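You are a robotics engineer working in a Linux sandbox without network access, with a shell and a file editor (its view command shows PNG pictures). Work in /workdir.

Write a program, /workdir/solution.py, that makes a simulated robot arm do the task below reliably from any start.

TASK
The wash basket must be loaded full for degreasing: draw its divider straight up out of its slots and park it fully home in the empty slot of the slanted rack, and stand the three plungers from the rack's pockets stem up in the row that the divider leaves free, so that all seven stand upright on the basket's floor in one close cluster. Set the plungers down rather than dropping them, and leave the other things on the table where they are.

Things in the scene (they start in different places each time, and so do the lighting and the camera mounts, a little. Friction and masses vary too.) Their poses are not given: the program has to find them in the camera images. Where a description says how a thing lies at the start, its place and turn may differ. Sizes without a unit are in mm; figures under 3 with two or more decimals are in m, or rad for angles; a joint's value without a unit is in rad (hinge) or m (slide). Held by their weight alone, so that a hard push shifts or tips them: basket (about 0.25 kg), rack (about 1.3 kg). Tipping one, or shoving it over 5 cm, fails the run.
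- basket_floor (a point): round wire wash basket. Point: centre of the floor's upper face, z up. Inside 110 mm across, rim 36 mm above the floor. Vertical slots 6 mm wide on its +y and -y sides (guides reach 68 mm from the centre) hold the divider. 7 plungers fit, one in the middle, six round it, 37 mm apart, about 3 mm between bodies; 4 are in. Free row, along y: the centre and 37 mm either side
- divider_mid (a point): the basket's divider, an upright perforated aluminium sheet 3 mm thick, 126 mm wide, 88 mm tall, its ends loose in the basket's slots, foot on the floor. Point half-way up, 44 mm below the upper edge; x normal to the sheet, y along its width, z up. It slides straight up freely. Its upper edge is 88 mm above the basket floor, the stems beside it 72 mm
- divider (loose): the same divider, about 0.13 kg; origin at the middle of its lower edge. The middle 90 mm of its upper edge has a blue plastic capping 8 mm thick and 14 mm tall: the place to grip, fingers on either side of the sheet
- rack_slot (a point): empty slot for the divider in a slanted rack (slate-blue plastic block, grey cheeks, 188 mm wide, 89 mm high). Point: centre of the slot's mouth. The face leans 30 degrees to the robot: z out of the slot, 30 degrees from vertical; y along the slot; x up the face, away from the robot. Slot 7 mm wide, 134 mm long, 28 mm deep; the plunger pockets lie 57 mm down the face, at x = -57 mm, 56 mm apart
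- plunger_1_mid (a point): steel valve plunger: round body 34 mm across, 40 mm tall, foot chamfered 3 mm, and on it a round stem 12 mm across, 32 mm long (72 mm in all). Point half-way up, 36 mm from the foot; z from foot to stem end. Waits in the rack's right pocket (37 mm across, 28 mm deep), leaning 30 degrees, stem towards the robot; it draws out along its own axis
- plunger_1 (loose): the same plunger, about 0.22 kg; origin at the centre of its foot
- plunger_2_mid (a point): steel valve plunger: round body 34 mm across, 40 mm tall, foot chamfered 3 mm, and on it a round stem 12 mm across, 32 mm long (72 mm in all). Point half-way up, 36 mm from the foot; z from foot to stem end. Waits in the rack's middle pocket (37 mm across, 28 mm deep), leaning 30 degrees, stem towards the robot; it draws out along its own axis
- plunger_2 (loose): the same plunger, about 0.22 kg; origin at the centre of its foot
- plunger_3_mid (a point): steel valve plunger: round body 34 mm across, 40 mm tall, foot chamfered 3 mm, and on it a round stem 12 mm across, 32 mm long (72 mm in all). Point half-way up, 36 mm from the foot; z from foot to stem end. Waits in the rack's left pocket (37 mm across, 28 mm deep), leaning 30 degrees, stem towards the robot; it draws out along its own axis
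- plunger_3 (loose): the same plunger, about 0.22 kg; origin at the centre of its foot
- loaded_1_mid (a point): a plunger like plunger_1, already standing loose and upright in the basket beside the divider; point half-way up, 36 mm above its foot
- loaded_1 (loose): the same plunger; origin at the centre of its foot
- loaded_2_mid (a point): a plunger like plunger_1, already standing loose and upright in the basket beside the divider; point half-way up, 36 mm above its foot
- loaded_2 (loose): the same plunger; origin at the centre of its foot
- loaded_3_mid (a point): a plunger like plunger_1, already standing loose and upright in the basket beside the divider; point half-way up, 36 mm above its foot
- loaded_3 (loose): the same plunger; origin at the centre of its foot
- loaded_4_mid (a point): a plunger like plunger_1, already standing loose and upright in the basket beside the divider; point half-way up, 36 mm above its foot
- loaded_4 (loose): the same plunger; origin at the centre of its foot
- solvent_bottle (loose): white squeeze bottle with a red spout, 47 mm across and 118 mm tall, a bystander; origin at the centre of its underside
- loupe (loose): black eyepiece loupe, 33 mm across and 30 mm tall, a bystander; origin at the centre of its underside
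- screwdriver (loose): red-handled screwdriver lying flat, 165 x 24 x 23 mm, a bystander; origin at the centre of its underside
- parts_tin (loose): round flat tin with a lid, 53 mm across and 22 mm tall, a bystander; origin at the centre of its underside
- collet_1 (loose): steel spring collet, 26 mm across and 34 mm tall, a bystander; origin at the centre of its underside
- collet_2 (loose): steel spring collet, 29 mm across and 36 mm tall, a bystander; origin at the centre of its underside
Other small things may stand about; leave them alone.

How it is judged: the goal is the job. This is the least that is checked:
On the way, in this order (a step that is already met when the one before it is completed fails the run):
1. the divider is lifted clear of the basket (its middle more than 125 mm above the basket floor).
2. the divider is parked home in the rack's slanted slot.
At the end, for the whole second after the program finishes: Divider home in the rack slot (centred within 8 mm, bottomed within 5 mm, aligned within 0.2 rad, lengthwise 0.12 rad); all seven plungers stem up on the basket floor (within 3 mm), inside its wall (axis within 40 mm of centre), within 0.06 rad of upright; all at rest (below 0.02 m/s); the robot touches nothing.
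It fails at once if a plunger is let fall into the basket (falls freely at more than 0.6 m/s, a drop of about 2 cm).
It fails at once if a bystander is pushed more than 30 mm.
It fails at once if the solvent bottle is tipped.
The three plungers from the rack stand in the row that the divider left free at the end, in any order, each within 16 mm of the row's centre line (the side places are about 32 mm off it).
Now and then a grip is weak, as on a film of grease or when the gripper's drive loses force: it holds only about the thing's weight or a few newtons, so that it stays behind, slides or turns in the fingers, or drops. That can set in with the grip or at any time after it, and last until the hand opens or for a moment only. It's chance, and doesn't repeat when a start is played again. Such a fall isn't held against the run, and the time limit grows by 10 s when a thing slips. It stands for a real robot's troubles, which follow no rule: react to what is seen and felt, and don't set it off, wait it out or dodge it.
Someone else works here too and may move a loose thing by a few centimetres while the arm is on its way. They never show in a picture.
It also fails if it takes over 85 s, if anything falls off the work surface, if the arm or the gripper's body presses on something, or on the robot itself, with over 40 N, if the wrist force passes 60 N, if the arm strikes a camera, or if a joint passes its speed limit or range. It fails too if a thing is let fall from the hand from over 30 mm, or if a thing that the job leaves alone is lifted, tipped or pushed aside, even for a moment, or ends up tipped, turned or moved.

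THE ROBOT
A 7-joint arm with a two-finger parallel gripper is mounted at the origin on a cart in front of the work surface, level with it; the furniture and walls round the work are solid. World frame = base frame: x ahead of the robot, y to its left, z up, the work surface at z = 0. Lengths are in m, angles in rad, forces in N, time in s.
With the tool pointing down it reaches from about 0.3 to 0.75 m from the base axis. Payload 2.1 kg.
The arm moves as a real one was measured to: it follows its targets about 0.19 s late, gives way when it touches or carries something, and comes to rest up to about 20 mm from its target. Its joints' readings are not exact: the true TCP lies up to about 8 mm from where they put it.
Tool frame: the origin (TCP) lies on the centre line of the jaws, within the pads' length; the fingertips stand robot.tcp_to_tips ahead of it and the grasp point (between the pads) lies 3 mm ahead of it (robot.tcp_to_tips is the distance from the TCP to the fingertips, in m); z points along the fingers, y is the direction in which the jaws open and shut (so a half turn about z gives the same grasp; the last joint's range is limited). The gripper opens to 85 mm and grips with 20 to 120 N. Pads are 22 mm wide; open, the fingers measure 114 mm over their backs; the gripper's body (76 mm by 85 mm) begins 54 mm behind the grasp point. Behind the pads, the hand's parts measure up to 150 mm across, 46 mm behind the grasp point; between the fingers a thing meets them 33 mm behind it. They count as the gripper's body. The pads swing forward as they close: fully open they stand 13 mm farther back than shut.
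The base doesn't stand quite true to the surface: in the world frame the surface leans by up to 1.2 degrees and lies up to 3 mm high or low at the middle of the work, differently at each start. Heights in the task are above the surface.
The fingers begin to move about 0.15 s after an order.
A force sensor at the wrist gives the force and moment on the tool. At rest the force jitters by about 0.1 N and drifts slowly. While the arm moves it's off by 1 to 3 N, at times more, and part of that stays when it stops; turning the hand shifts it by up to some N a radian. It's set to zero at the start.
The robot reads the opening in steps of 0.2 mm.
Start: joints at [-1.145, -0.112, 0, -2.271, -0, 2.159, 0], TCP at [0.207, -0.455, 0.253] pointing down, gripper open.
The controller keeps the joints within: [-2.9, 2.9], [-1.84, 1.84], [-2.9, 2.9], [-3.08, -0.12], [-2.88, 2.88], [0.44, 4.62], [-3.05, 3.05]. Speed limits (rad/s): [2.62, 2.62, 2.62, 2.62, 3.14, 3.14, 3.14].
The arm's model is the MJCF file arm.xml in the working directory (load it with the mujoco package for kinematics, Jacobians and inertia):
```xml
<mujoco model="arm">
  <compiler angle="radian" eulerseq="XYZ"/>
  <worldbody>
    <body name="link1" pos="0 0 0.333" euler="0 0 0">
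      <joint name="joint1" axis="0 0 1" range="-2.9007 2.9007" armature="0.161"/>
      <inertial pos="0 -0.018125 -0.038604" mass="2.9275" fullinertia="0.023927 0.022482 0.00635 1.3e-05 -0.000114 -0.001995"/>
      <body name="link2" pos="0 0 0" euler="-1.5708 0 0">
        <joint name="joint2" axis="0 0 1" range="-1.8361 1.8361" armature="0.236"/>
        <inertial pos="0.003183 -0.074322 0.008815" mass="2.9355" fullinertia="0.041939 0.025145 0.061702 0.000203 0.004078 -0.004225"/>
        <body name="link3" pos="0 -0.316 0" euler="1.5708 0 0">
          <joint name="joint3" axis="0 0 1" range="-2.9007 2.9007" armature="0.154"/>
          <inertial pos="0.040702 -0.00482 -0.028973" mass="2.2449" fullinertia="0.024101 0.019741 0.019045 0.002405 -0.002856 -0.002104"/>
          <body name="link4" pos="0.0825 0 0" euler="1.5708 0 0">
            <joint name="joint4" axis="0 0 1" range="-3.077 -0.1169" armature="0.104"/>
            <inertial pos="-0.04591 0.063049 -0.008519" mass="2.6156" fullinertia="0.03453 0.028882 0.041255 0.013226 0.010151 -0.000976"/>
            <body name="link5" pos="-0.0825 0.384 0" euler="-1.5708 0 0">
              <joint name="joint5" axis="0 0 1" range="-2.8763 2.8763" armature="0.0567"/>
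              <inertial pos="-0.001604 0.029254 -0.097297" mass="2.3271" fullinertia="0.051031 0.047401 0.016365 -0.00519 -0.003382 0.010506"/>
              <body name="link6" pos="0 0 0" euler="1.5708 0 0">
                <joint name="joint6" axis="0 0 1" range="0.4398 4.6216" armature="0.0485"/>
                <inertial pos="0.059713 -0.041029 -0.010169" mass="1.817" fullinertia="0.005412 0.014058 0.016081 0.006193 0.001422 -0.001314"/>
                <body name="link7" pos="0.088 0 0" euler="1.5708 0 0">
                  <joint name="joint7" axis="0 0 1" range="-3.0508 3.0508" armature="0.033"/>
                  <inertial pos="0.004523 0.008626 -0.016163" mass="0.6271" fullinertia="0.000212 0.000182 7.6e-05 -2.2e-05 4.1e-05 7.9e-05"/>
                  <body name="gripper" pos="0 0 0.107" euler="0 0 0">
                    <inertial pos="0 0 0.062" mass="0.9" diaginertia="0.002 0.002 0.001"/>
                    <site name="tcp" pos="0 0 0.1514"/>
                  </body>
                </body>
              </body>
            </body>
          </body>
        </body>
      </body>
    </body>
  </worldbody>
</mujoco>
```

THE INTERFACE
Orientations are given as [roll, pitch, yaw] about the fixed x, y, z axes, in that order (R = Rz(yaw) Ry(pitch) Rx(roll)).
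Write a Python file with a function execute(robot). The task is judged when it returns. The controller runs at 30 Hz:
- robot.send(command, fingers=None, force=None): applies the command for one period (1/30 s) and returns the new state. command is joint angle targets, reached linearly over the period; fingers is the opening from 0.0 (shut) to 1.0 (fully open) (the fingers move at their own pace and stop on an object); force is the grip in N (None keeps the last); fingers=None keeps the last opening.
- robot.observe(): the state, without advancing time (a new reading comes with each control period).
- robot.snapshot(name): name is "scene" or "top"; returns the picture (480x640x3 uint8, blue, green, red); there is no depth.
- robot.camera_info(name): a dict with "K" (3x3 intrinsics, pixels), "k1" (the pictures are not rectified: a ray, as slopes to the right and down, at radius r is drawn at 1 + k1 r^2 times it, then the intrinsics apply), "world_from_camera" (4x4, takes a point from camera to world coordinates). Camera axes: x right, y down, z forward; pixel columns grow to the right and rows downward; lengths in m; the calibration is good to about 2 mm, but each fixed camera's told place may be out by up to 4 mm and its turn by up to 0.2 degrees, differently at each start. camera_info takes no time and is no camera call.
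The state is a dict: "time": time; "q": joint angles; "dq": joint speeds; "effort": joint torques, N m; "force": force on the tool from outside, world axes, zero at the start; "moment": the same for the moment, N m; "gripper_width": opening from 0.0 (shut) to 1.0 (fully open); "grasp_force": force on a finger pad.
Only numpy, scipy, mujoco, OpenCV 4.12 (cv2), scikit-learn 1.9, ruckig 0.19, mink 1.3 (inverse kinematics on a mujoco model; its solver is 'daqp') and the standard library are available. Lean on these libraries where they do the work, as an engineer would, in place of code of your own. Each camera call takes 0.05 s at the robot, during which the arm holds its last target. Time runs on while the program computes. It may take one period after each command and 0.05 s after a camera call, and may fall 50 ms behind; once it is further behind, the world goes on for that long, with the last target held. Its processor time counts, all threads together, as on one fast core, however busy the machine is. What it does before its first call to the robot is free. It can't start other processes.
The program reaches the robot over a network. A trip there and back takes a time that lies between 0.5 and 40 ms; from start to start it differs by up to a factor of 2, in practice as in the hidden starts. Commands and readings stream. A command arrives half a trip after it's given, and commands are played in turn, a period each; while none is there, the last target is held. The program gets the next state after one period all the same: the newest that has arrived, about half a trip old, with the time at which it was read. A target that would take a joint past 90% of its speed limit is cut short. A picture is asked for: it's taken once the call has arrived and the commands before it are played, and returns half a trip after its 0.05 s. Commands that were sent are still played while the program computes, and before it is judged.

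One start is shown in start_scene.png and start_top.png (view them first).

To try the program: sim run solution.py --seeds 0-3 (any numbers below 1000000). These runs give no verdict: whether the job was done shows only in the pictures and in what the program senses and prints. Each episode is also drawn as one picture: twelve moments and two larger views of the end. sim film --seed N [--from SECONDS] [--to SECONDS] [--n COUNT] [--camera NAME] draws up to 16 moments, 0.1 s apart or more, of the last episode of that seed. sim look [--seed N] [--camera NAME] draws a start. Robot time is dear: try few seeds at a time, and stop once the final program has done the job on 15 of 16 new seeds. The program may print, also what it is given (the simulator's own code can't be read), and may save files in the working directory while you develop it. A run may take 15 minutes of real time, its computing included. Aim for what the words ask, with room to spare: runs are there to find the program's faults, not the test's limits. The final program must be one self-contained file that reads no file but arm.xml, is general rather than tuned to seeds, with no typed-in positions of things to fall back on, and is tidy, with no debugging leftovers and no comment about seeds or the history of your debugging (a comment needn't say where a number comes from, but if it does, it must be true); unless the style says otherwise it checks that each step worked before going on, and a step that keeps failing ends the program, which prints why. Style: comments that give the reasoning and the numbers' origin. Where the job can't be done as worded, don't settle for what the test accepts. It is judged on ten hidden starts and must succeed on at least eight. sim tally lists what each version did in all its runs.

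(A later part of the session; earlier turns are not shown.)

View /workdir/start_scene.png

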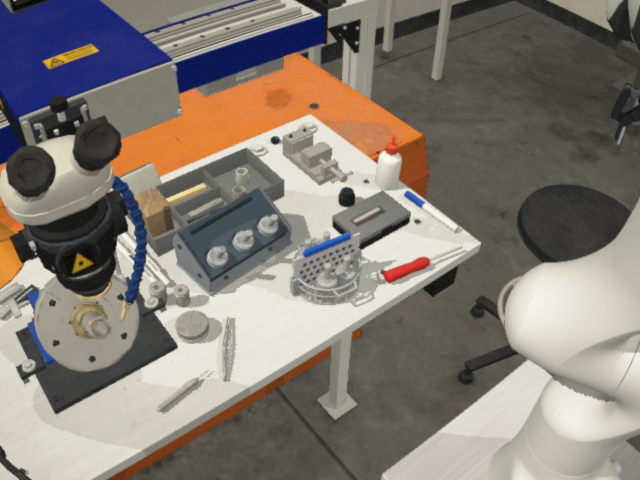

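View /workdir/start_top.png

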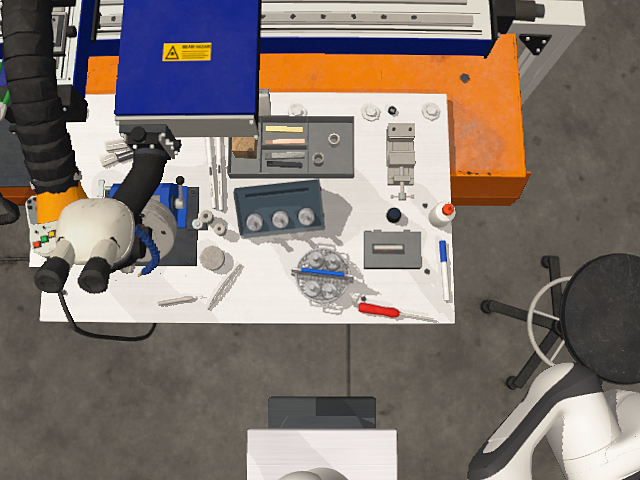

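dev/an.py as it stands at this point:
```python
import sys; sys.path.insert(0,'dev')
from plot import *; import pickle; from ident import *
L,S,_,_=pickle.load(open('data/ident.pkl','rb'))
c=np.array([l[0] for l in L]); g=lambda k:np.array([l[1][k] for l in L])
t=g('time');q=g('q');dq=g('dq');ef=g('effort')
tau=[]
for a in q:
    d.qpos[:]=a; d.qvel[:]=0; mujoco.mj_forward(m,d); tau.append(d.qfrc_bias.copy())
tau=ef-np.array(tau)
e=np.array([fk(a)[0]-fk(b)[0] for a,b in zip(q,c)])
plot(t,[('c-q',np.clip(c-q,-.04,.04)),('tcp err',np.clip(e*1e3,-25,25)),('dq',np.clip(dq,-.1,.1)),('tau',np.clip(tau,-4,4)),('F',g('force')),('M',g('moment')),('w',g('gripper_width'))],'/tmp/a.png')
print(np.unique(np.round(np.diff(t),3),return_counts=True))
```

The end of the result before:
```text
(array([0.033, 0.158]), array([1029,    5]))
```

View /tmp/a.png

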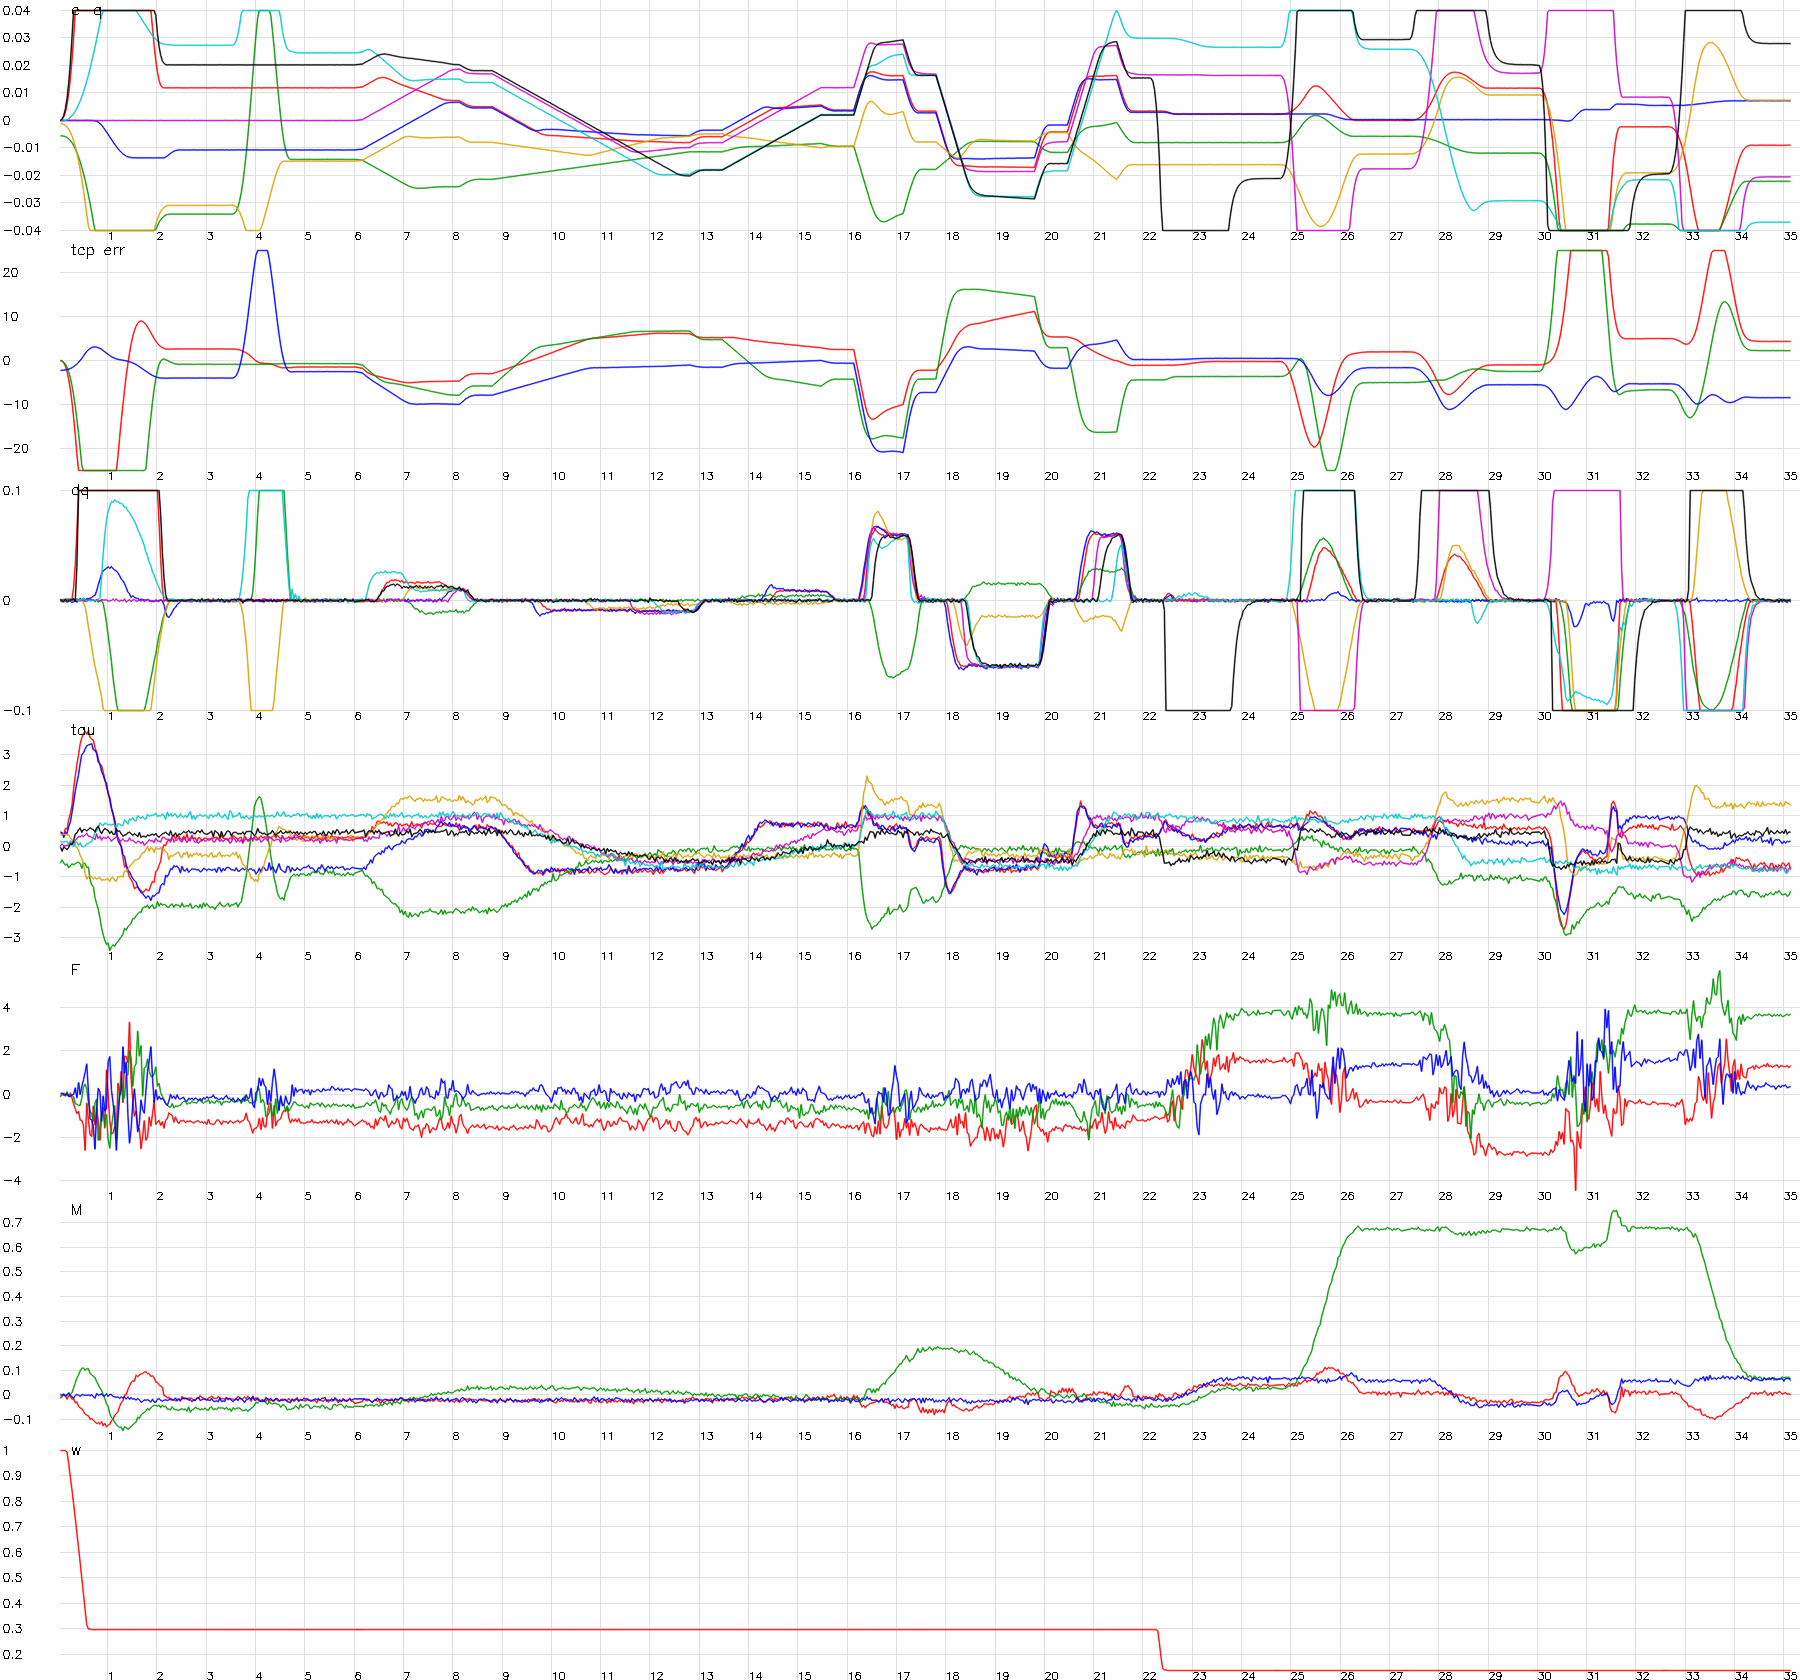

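```bash
cd /workdir; cat > dev/an2.py <<'E'
exec(open('dev/an.py').read())
from scipy.optimize import least_squares
def Jat(a,off):
    p,R,J=fk(a); r=R[:,2]*off; J=J.copy(); J[:3]+=np.cross(J[3:].T,r).T; return J
for off in (0,-.1514):
  Js=np.array([Jat(a,off) for a in q])
  for sh in (0,1,2,3):
    cc=np.roll(c,sh,0); A=[]
    E=cc-q
    for v in (E,-dq):
        for j in range(7): z=np.zeros_like(v); z[:,j]=v[:,j]; A.append(z)
        for sl in (slice(0,3),slice(3,6)): A.append(np.einsum('nij,nik,nk->nj',Js[:,sl],Js[:,sl],v))
    A.append(Js[:,2])
    A=np.array(A)[:,5:].reshape(len(A),-1).T; x,*_=np.linalg.lstsq(A,tau[5:].ravel(),rcond=None)
    print(off,sh,np.round(x,1),(A@x-tau[5:].ravel()).reshape(-1,7).std(0).round(2))
for j in range(7):
    s=(abs(dq).max(1)<.08)
    print(j,[ (round(np.median(tau[k,j]),2),round(tau[k,j].std(),2)) for k in (s&(dq[:,j]>.004),s&(dq[:,j]<-.004))])
E
python dev/an2.py
```

```text
(array([0.033, 0.158]), array([1029,    5]))
0 0 [ 22.9  28.   60.   16.5  18.6  23.8  -3.2 199.9   5.4   4.8   4.4   8.
   2.9   2.7   4.   -0.9  31.5   1.3   0.4] [0.36 0.31 0.29 0.38 0.34 0.19 0.36]
0 1 [ 27.5  28.3  59.7  17.9  22.6  24.3  -4.  229.2   6.4   4.8   4.3   6.9
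   3.8   2.8   3.3  -1.   29.9   1.3   0.3] [0.34 0.26 0.29 0.35 0.29 0.14 0.36]
0 2 [ 3.080e+01  2.840e+01  6.000e+01  1.920e+01  2.580e+01  2.430e+01
 -4.800e+00  2.504e+02  7.200e+00  4.300e+00  4.100e+00  5.700e+00
  4.400e+00  2.500e+00  2.500e+00 -1.000e+00  2.530e+01  1.200e+00
  2.000e-01] [0.34 0.24 0.31 0.33 0.25 0.13 0.36]
0 3 [ 3.180e+01  2.850e+01  6.070e+01  2.010e+01  2.770e+01  2.420e+01
 -5.300e+00  2.609e+02  7.700e+00  3.400e+00  3.600e+00  4.100e+00
  4.500e+00  1.900e+00  1.700e+00 -9.000e-01  1.820e+01  1.000e+00
  2.000e-01] [0.38 0.25 0.34 0.34 0.23 0.13 0.36]
-0.1514 0 [ 16.1  20.5  60.   12.   19.8  27.5  -3.9 265.5   6.5   3.8   3.8   9.6
   1.9   2.8   4.6  -1.   41.4   1.4   0.4] [0.37 0.3  0.3  0.3  0.35 0.2  0.36]
-0.1514 1 [ 1.960e+01  1.920e+01  5.860e+01  1.150e+01  2.460e+01  2.850e+01
 -5.200e+00  3.205e+02  8.000e+00  3.800e+00  4.000e+00  8.900e+00
  2.600e+00  3.000e+00  3.900e+00 -1.100e+00  4.160e+01  1.500e+00
  2.000e-01] [0.33 0.24 0.27 0.23 0.31 0.13 0.36]
-0.1514 2 [ 2.260e+01  1.810e+01  5.810e+01  1.090e+01  2.890e+01  2.890e+01
 -6.400e+00  3.685e+02  9.300e+00  3.600e+00  4.100e+00  8.200e+00
  3.200e+00  2.800e+00  3.000e+00 -1.200e+00  3.720e+01  1.400e+00
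  1.000e-01] [0.3  0.19 0.26 0.2  0.27 0.08 0.36]
-0.1514 3 [ 24.2  17.6  58.4  10.4  31.8  28.8  -7.3 399.4  10.3   3.    4.2   7.2
   3.5   2.2   2.   -1.1  28.    1.3   0. ] [0.32 0.19 0.28 0.2  0.25 0.08 0.36]
0 [(np.float64(0.7), np.float64(0.34)), (np.float64(-0.79), np.float64(0.18))]
1 [(np.float64(-0.08), np.float64(0.22)), (np.float64(-2.12), np.float64(0.26))]
2 [(np.float64(0.69), np.float64(0.28)), (np.float64(-0.75), np.float64(0.19))]
3 [(np.float64(1.53), np.float64(0.21)), (np.float64(-0.3), np.float64(0.11))]
4 [(np.float64(0.96), np.float64(0.06)), (np.float64(-0.5), np.float64(0.07))]
5 [(np.float64(1.01), np.float64(0.07)), (np.float64(-0.66), np.float64(0.06))]
6 [(np.float64(0.45), np.float64(0.06)), (np.float64(-0.46), np.float64(0.06))]
```

```bash
cd /workdir; cat > dev/an2.py <<'E'
exec(open('dev/an.py').read())
np.set_printoptions(suppress=True,linewidth=200)
def Jat(a,off):
    p,R,J=fk(a); r=R[:,2]*off; J=J.copy(); J[:3]+=np.cross(J[3:].T,r).T; return J
s=(abs(dq).max(1)<.02)&(abs(np.roll(c,3,0)-c).max(1)<.002)
for off in (0,-.1514):
    Js=np.array([Jat(a,off) for a in q]); A=[]; v=np.roll(c,1,0)-q
    for j in range(7): z=np.zeros_like(v); z[:,j]=v[:,j]; A.append(z)
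    for sl in (slice(0,3),slice(3,6)): A.append(np.einsum('nij,nik,nk->nj',Js[:,sl],Js[:,sl],v))
    for j in range(7): z=np.zeros_like(v); z[:,j]=1; A.append(z)
    A=np.array(A)[:,s].reshape(len(A),-1).T; x,*_=np.linalg.lstsq(A,tau[s].ravel(),rcond=None)
    print(off,np.round(x,2),(A@x-tau[s].ravel()).reshape(-1,7).std(0).round(2))
Kq=np.array([40,30,50,25,35,25,10.]);Kx=np.array([400,400,400,15,15,15.]);Dq=np.array([4,6,5,5,3,2,1.]);Dx=np.array([37,37,37,2,2,2.])
for sh in (1,1.5,2,2.5,3):
    cc=np.array([np.interp(np.arange(len(c))-sh,np.arange(len(c)),c[:,j]) for j in range(7)]).T
    T=np.array([(J.T@(Kx[:,None]*J)+np.diag(Kq))@e-(J.T@(Dx[:,None]*J)+np.diag(Dq))@v for J,e,v in zip(Js,cc-q,dq)])
    print(sh,(T-tau).std(0).round(2),(T-tau).mean(0).round(2))
    if sh==2: plot(t,[(str(j),np.c_[T[:,j],tau[:,j],np.clip(dq[:,j]*20,-1,1)]) for j in range(7)],'/tmp/a.png')
E
python dev/an2.py
```

View /tmp/a.png

```text
(array([0.033, 0.158]), array([1029,    5]))
0 [ 38.17  47.78  59.9   43.95  33.78  22.46  14.99 211.81   9.16  -0.01   0.26  -0.01   0.45   0.04   0.1   -0.04] [0.12 0.13 0.1  0.18 0.1  0.09 0.07]
-0.1514 [ 33.74  33.33  49.7   30.06  36.04  25.15  11.56 316.37  13.33   0.05   0.24   0.03   0.29   0.01   0.04  -0.05] [0.1  0.1  0.11 0.11 0.06 0.07 0.06]
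1 [1.27 0.31 0.83 0.39 0.61 0.29 1.94] [ 0.18 -0.35  0.17 -0.23 -0.06 -0.02 -0.22]
1.5 [0.9  0.24 0.61 0.3  0.49 0.19 1.8 ] [ 0.12 -0.35  0.12 -0.22 -0.06 -0.02 -0.21]
2 [0.57 0.18 0.46 0.24 0.41 0.1  1.67] [ 0.06 -0.35  0.08 -0.21 -0.06 -0.02 -0.2 ]
2.5 [0.35 0.15 0.47 0.19 0.39 0.06 1.56] [ 0.   -0.35  0.03 -0.2  -0.06 -0.02 -0.19]
3 [0.47 0.16 0.61 0.2  0.43 0.13 1.48] [-0.05 -0.34 -0.01 -0.19 -0.06 -0.02 -0.18]
```

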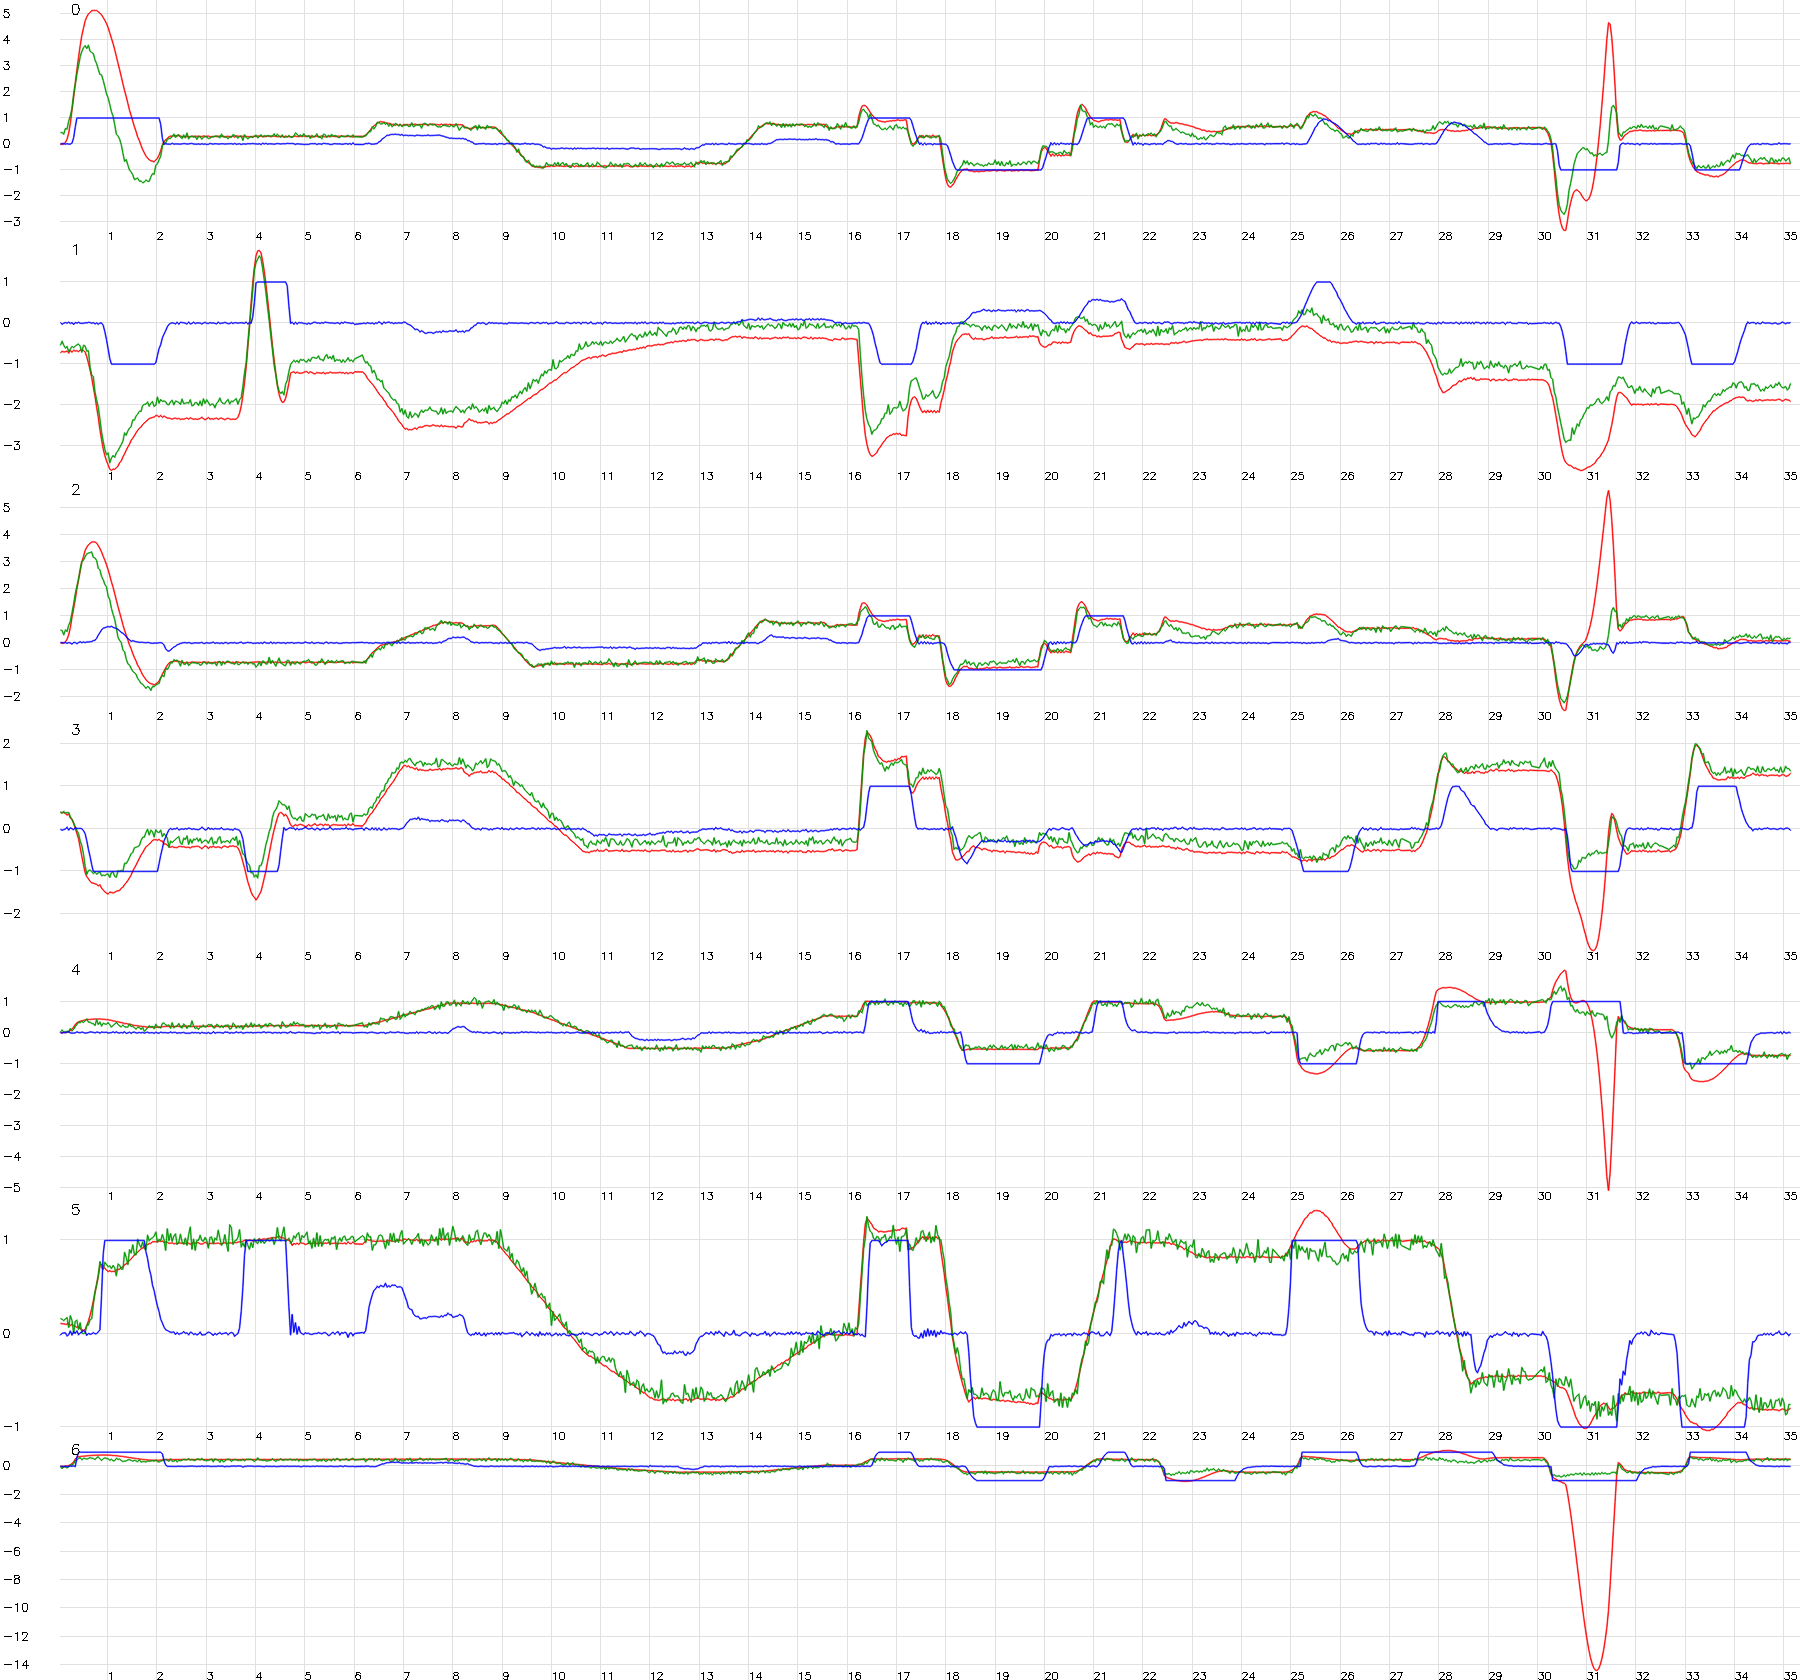

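```bash
cd /workdir; python -c "
import pickle,cv2,numpy as np,glob
L,S,_,_=pickle.load(open('data/ident.pkl','rb'))
def z(im,x,y,w=80,g=.6): return cv2.resize((255*(im[y-w//2:y+w//2,x-w//2:x+w//2]/255.)**g).astype(np.uint8),None,fx=480/w,fy=480/w,interpolation=cv2.INTER_CUBIC)
D=[pickle.load(open(f,'rb')) for f in sorted(glob.glob('data/g*'))]
cv2.imwrite('/tmp/a.png',np.vstack([np.hstack([z(S[0][2],370,235),z(S[1][2],370,235),z(S[2][2],305,205),z(S[3][2],310,190)]),np.hstack([z(S[2][1],270,235),z(S[3][1],287,215),z(S[4][1],410,275),z(S[5][2],465,195)]),np.hstack([z(S[0][2],322,305,96,1),z(S[2][2],322,305,96,1),z(S[4][2],322,305,96,1),z(S[4][1],290,272,80,1)])]))"
```

View /tmp/a.png

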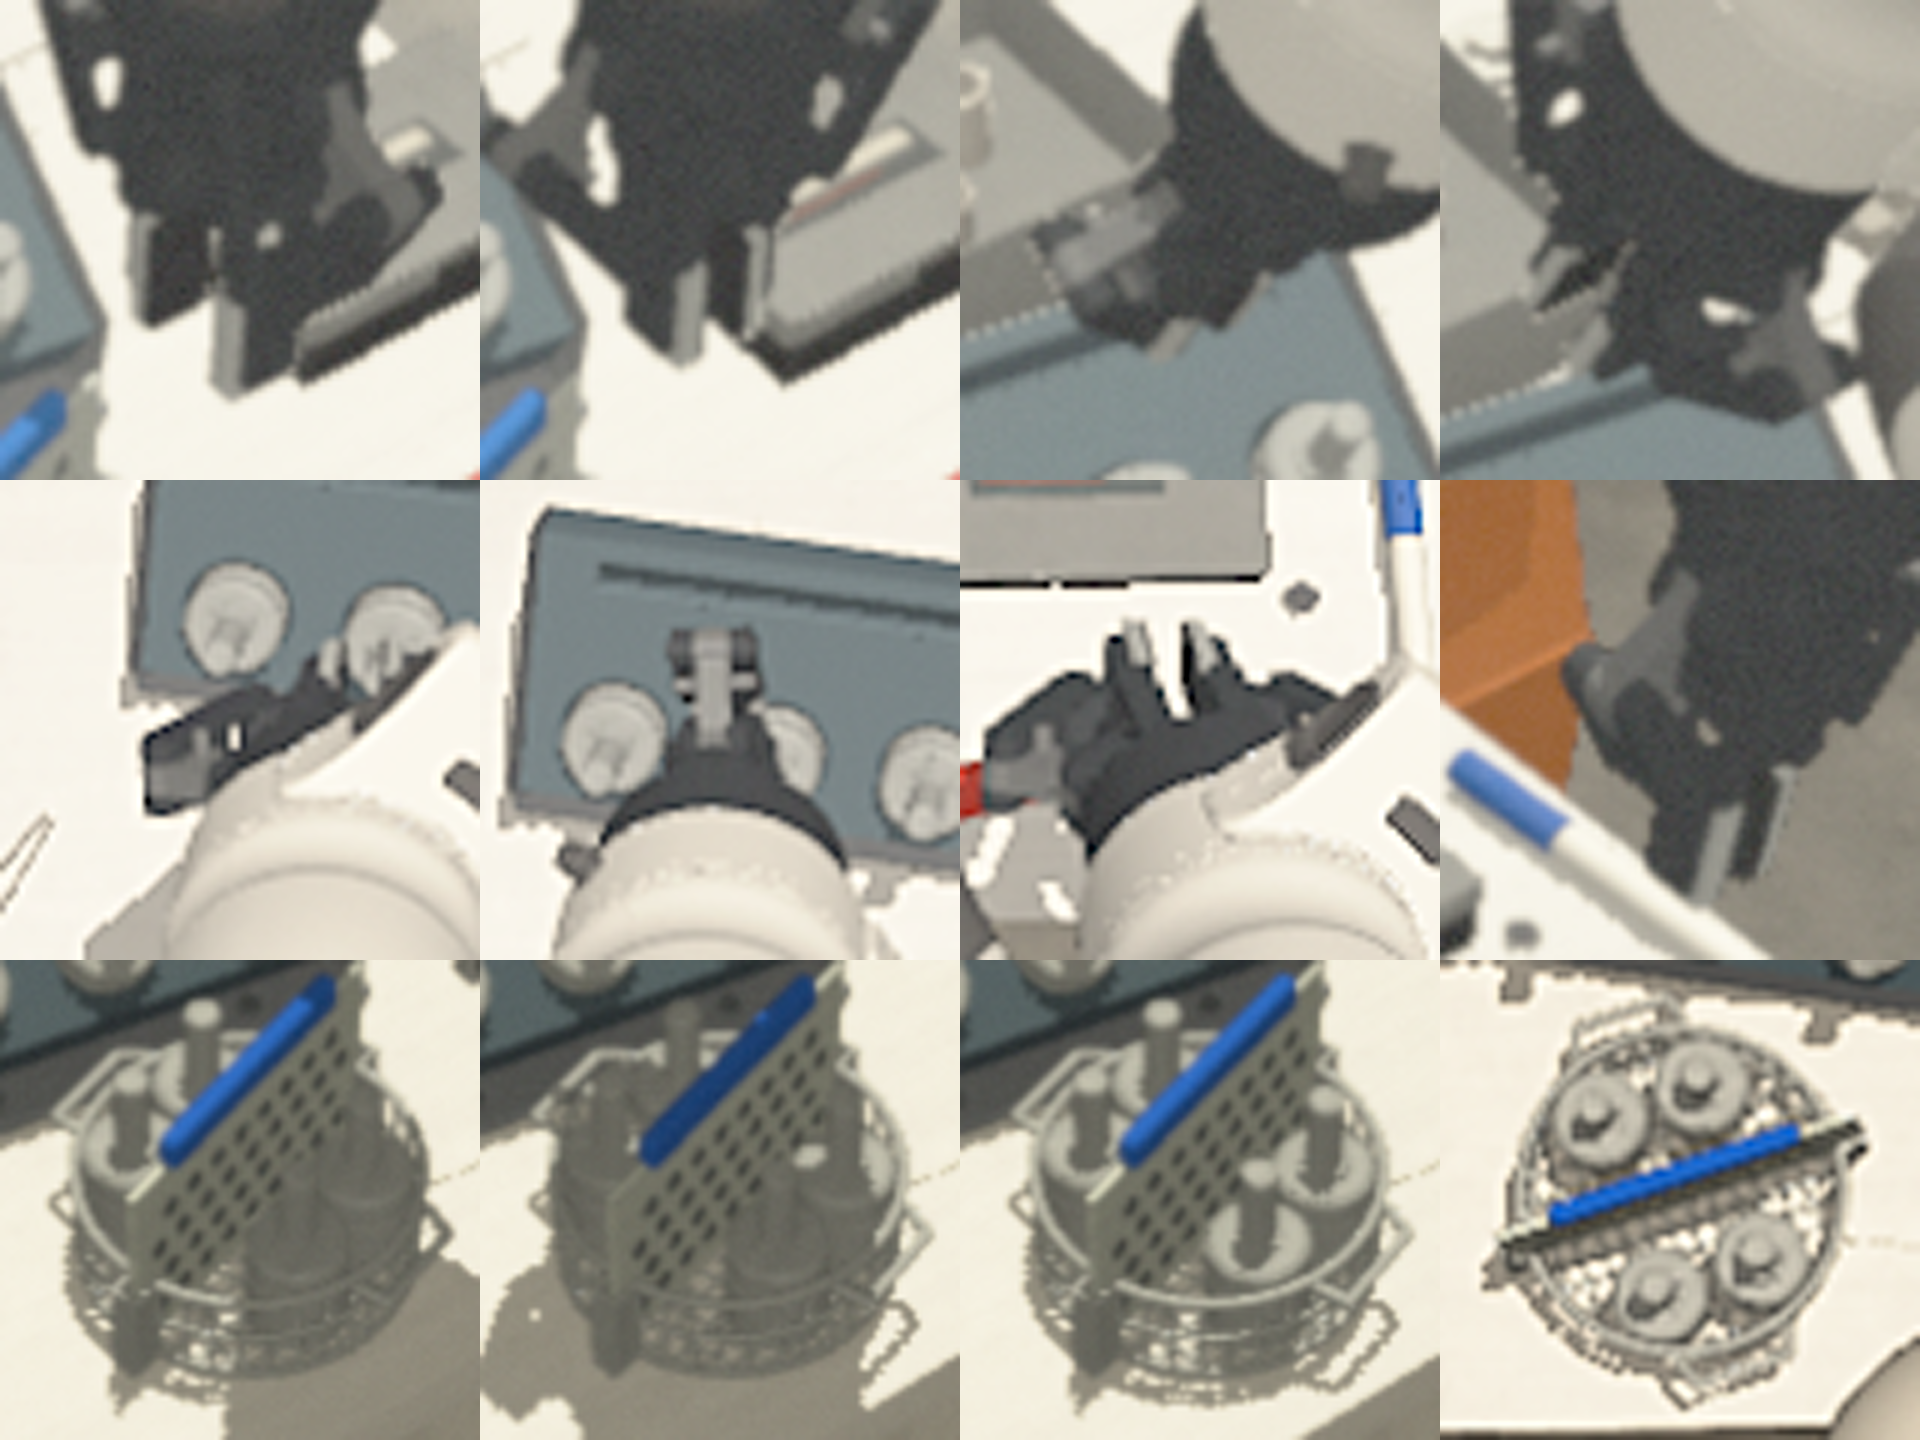

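```bash
cd /workdir; cat > dev/rect.py <<'E'
import pickle,glob,cv2,numpy as np
from scipy.optimize import least_squares
D=[pickle.load(open(f,'rb')) for f in sorted(glob.glob('data/g*'))]
def proj(I,P):
    T=np.linalg.inv(I['world_from_camera']); c=P@T[:3,:3].T+T[:3,3]; s=c[...,:2]/c[...,2:]
    s=s*(1+I['k1']*(s**2).sum(-1,keepdims=True)); return s*I['K'][0,0]+I['K'][:2,2]
def ortho(d,n,z):
    X,Y=np.meshgrid(np.arange(.75,.3,-.002),np.arange(.3,-.3,-.002),indexing='ij')
    u=proj(d[n+'_info'],np.dstack([X,Y,X*0+z])).astype(np.float32); return cv2.remap(d[n][0],u[...,0],u[...,1],1),X,Y
def Rz(a): return cv2.Rodrigues(np.array([0,0,a]))[0]
Ry=cv2.Rodrigues(np.array([0,-np.pi/6,0]))[0]
out=[]
for d in D:
    im,X,Y=ortho(d,'top',.057); g=cv2.cvtColor(im,6).astype(np.float32); best=(0,)
    a,b=np.meshgrid(np.arange(.04,-.0401,-.002),np.arange(.09,-.0901,-.002),indexing='ij')
    for yaw in np.arange(-.4,.4,.02):
        x=a*np.cos(yaw)+b*np.sin(yaw); y=-a*np.sin(yaw)+b*np.cos(yaw)
        t=(np.hypot(x,np.minimum(abs(y),abs(abs(y)-.056)))<.017).astype(np.float32)
        mk=((abs(y)<.085)&(x>-.02)).astype(np.float32)
        r=cv2.matchTemplate(g,t,cv2.TM_CCOEFF_NORMED,mask=mk); r[~np.isfinite(r)]=0; i,j=np.unravel_index(r.argmax(),r.shape)
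        best=max(best,(r[i,j],X[i+20,j+45],Y[i+20,j+45],yaw))
    print(np.round(best,3)); R=Rz(best[3])@Ry; o=np.array([best[1],best[2],.057])-R@[-.0585,0,.012]
    print(o)
    a,b=np.meshgrid(np.arange(.05,-.11,-.0004),np.arange(.11,-.11,-.0004),indexing='ij')
    P=np.dstack([a,b,a*0])@R.T+o; row=[]
    for n in('top','scene'):
        u=proj(d[n+'_info'],P).astype(np.float32); row.append(cv2.remap((255*(np.mean(d[n],0)/255)**.7).astype(np.uint8),u[...,0],u[...,1],2))
    out.append(np.hstack(row))
cv2.imwrite('/tmp/a.png',np.hstack([np.vstack(out[:4]),np.vstack(out[4:])]))
E
python dev/rect.py
```

View /tmp/a.png

```text
[ 0.897  0.554  0.058 -0.14 ]
[0.6101081  0.05009314 0.0758577 ]
[0.897 0.584 0.046 0.12 ]
[0.64025501 0.05278319 0.0758577 ]
[0.857 0.58  0.058 0.08 ]
[0.63648126 0.06252817 0.0758577 ]
[0.906 0.586 0.058 0.18 ]
[0.64174703 0.06814426 0.0758577 ]
[0.866 0.584 0.04  0.   ]
[0.64066249 0.04       0.0758577 ]
[0.888 0.584 0.078 0.18 ]
[0.63974703 0.08814426 0.0758577 ]
[ 0.899  0.582  0.034 -0.18 ]
[0.63774703 0.02385574 0.0758577 ]
[0.875 0.574 0.032 0.18 ]
[0.62974703 0.04214426 0.0758577 ]
```

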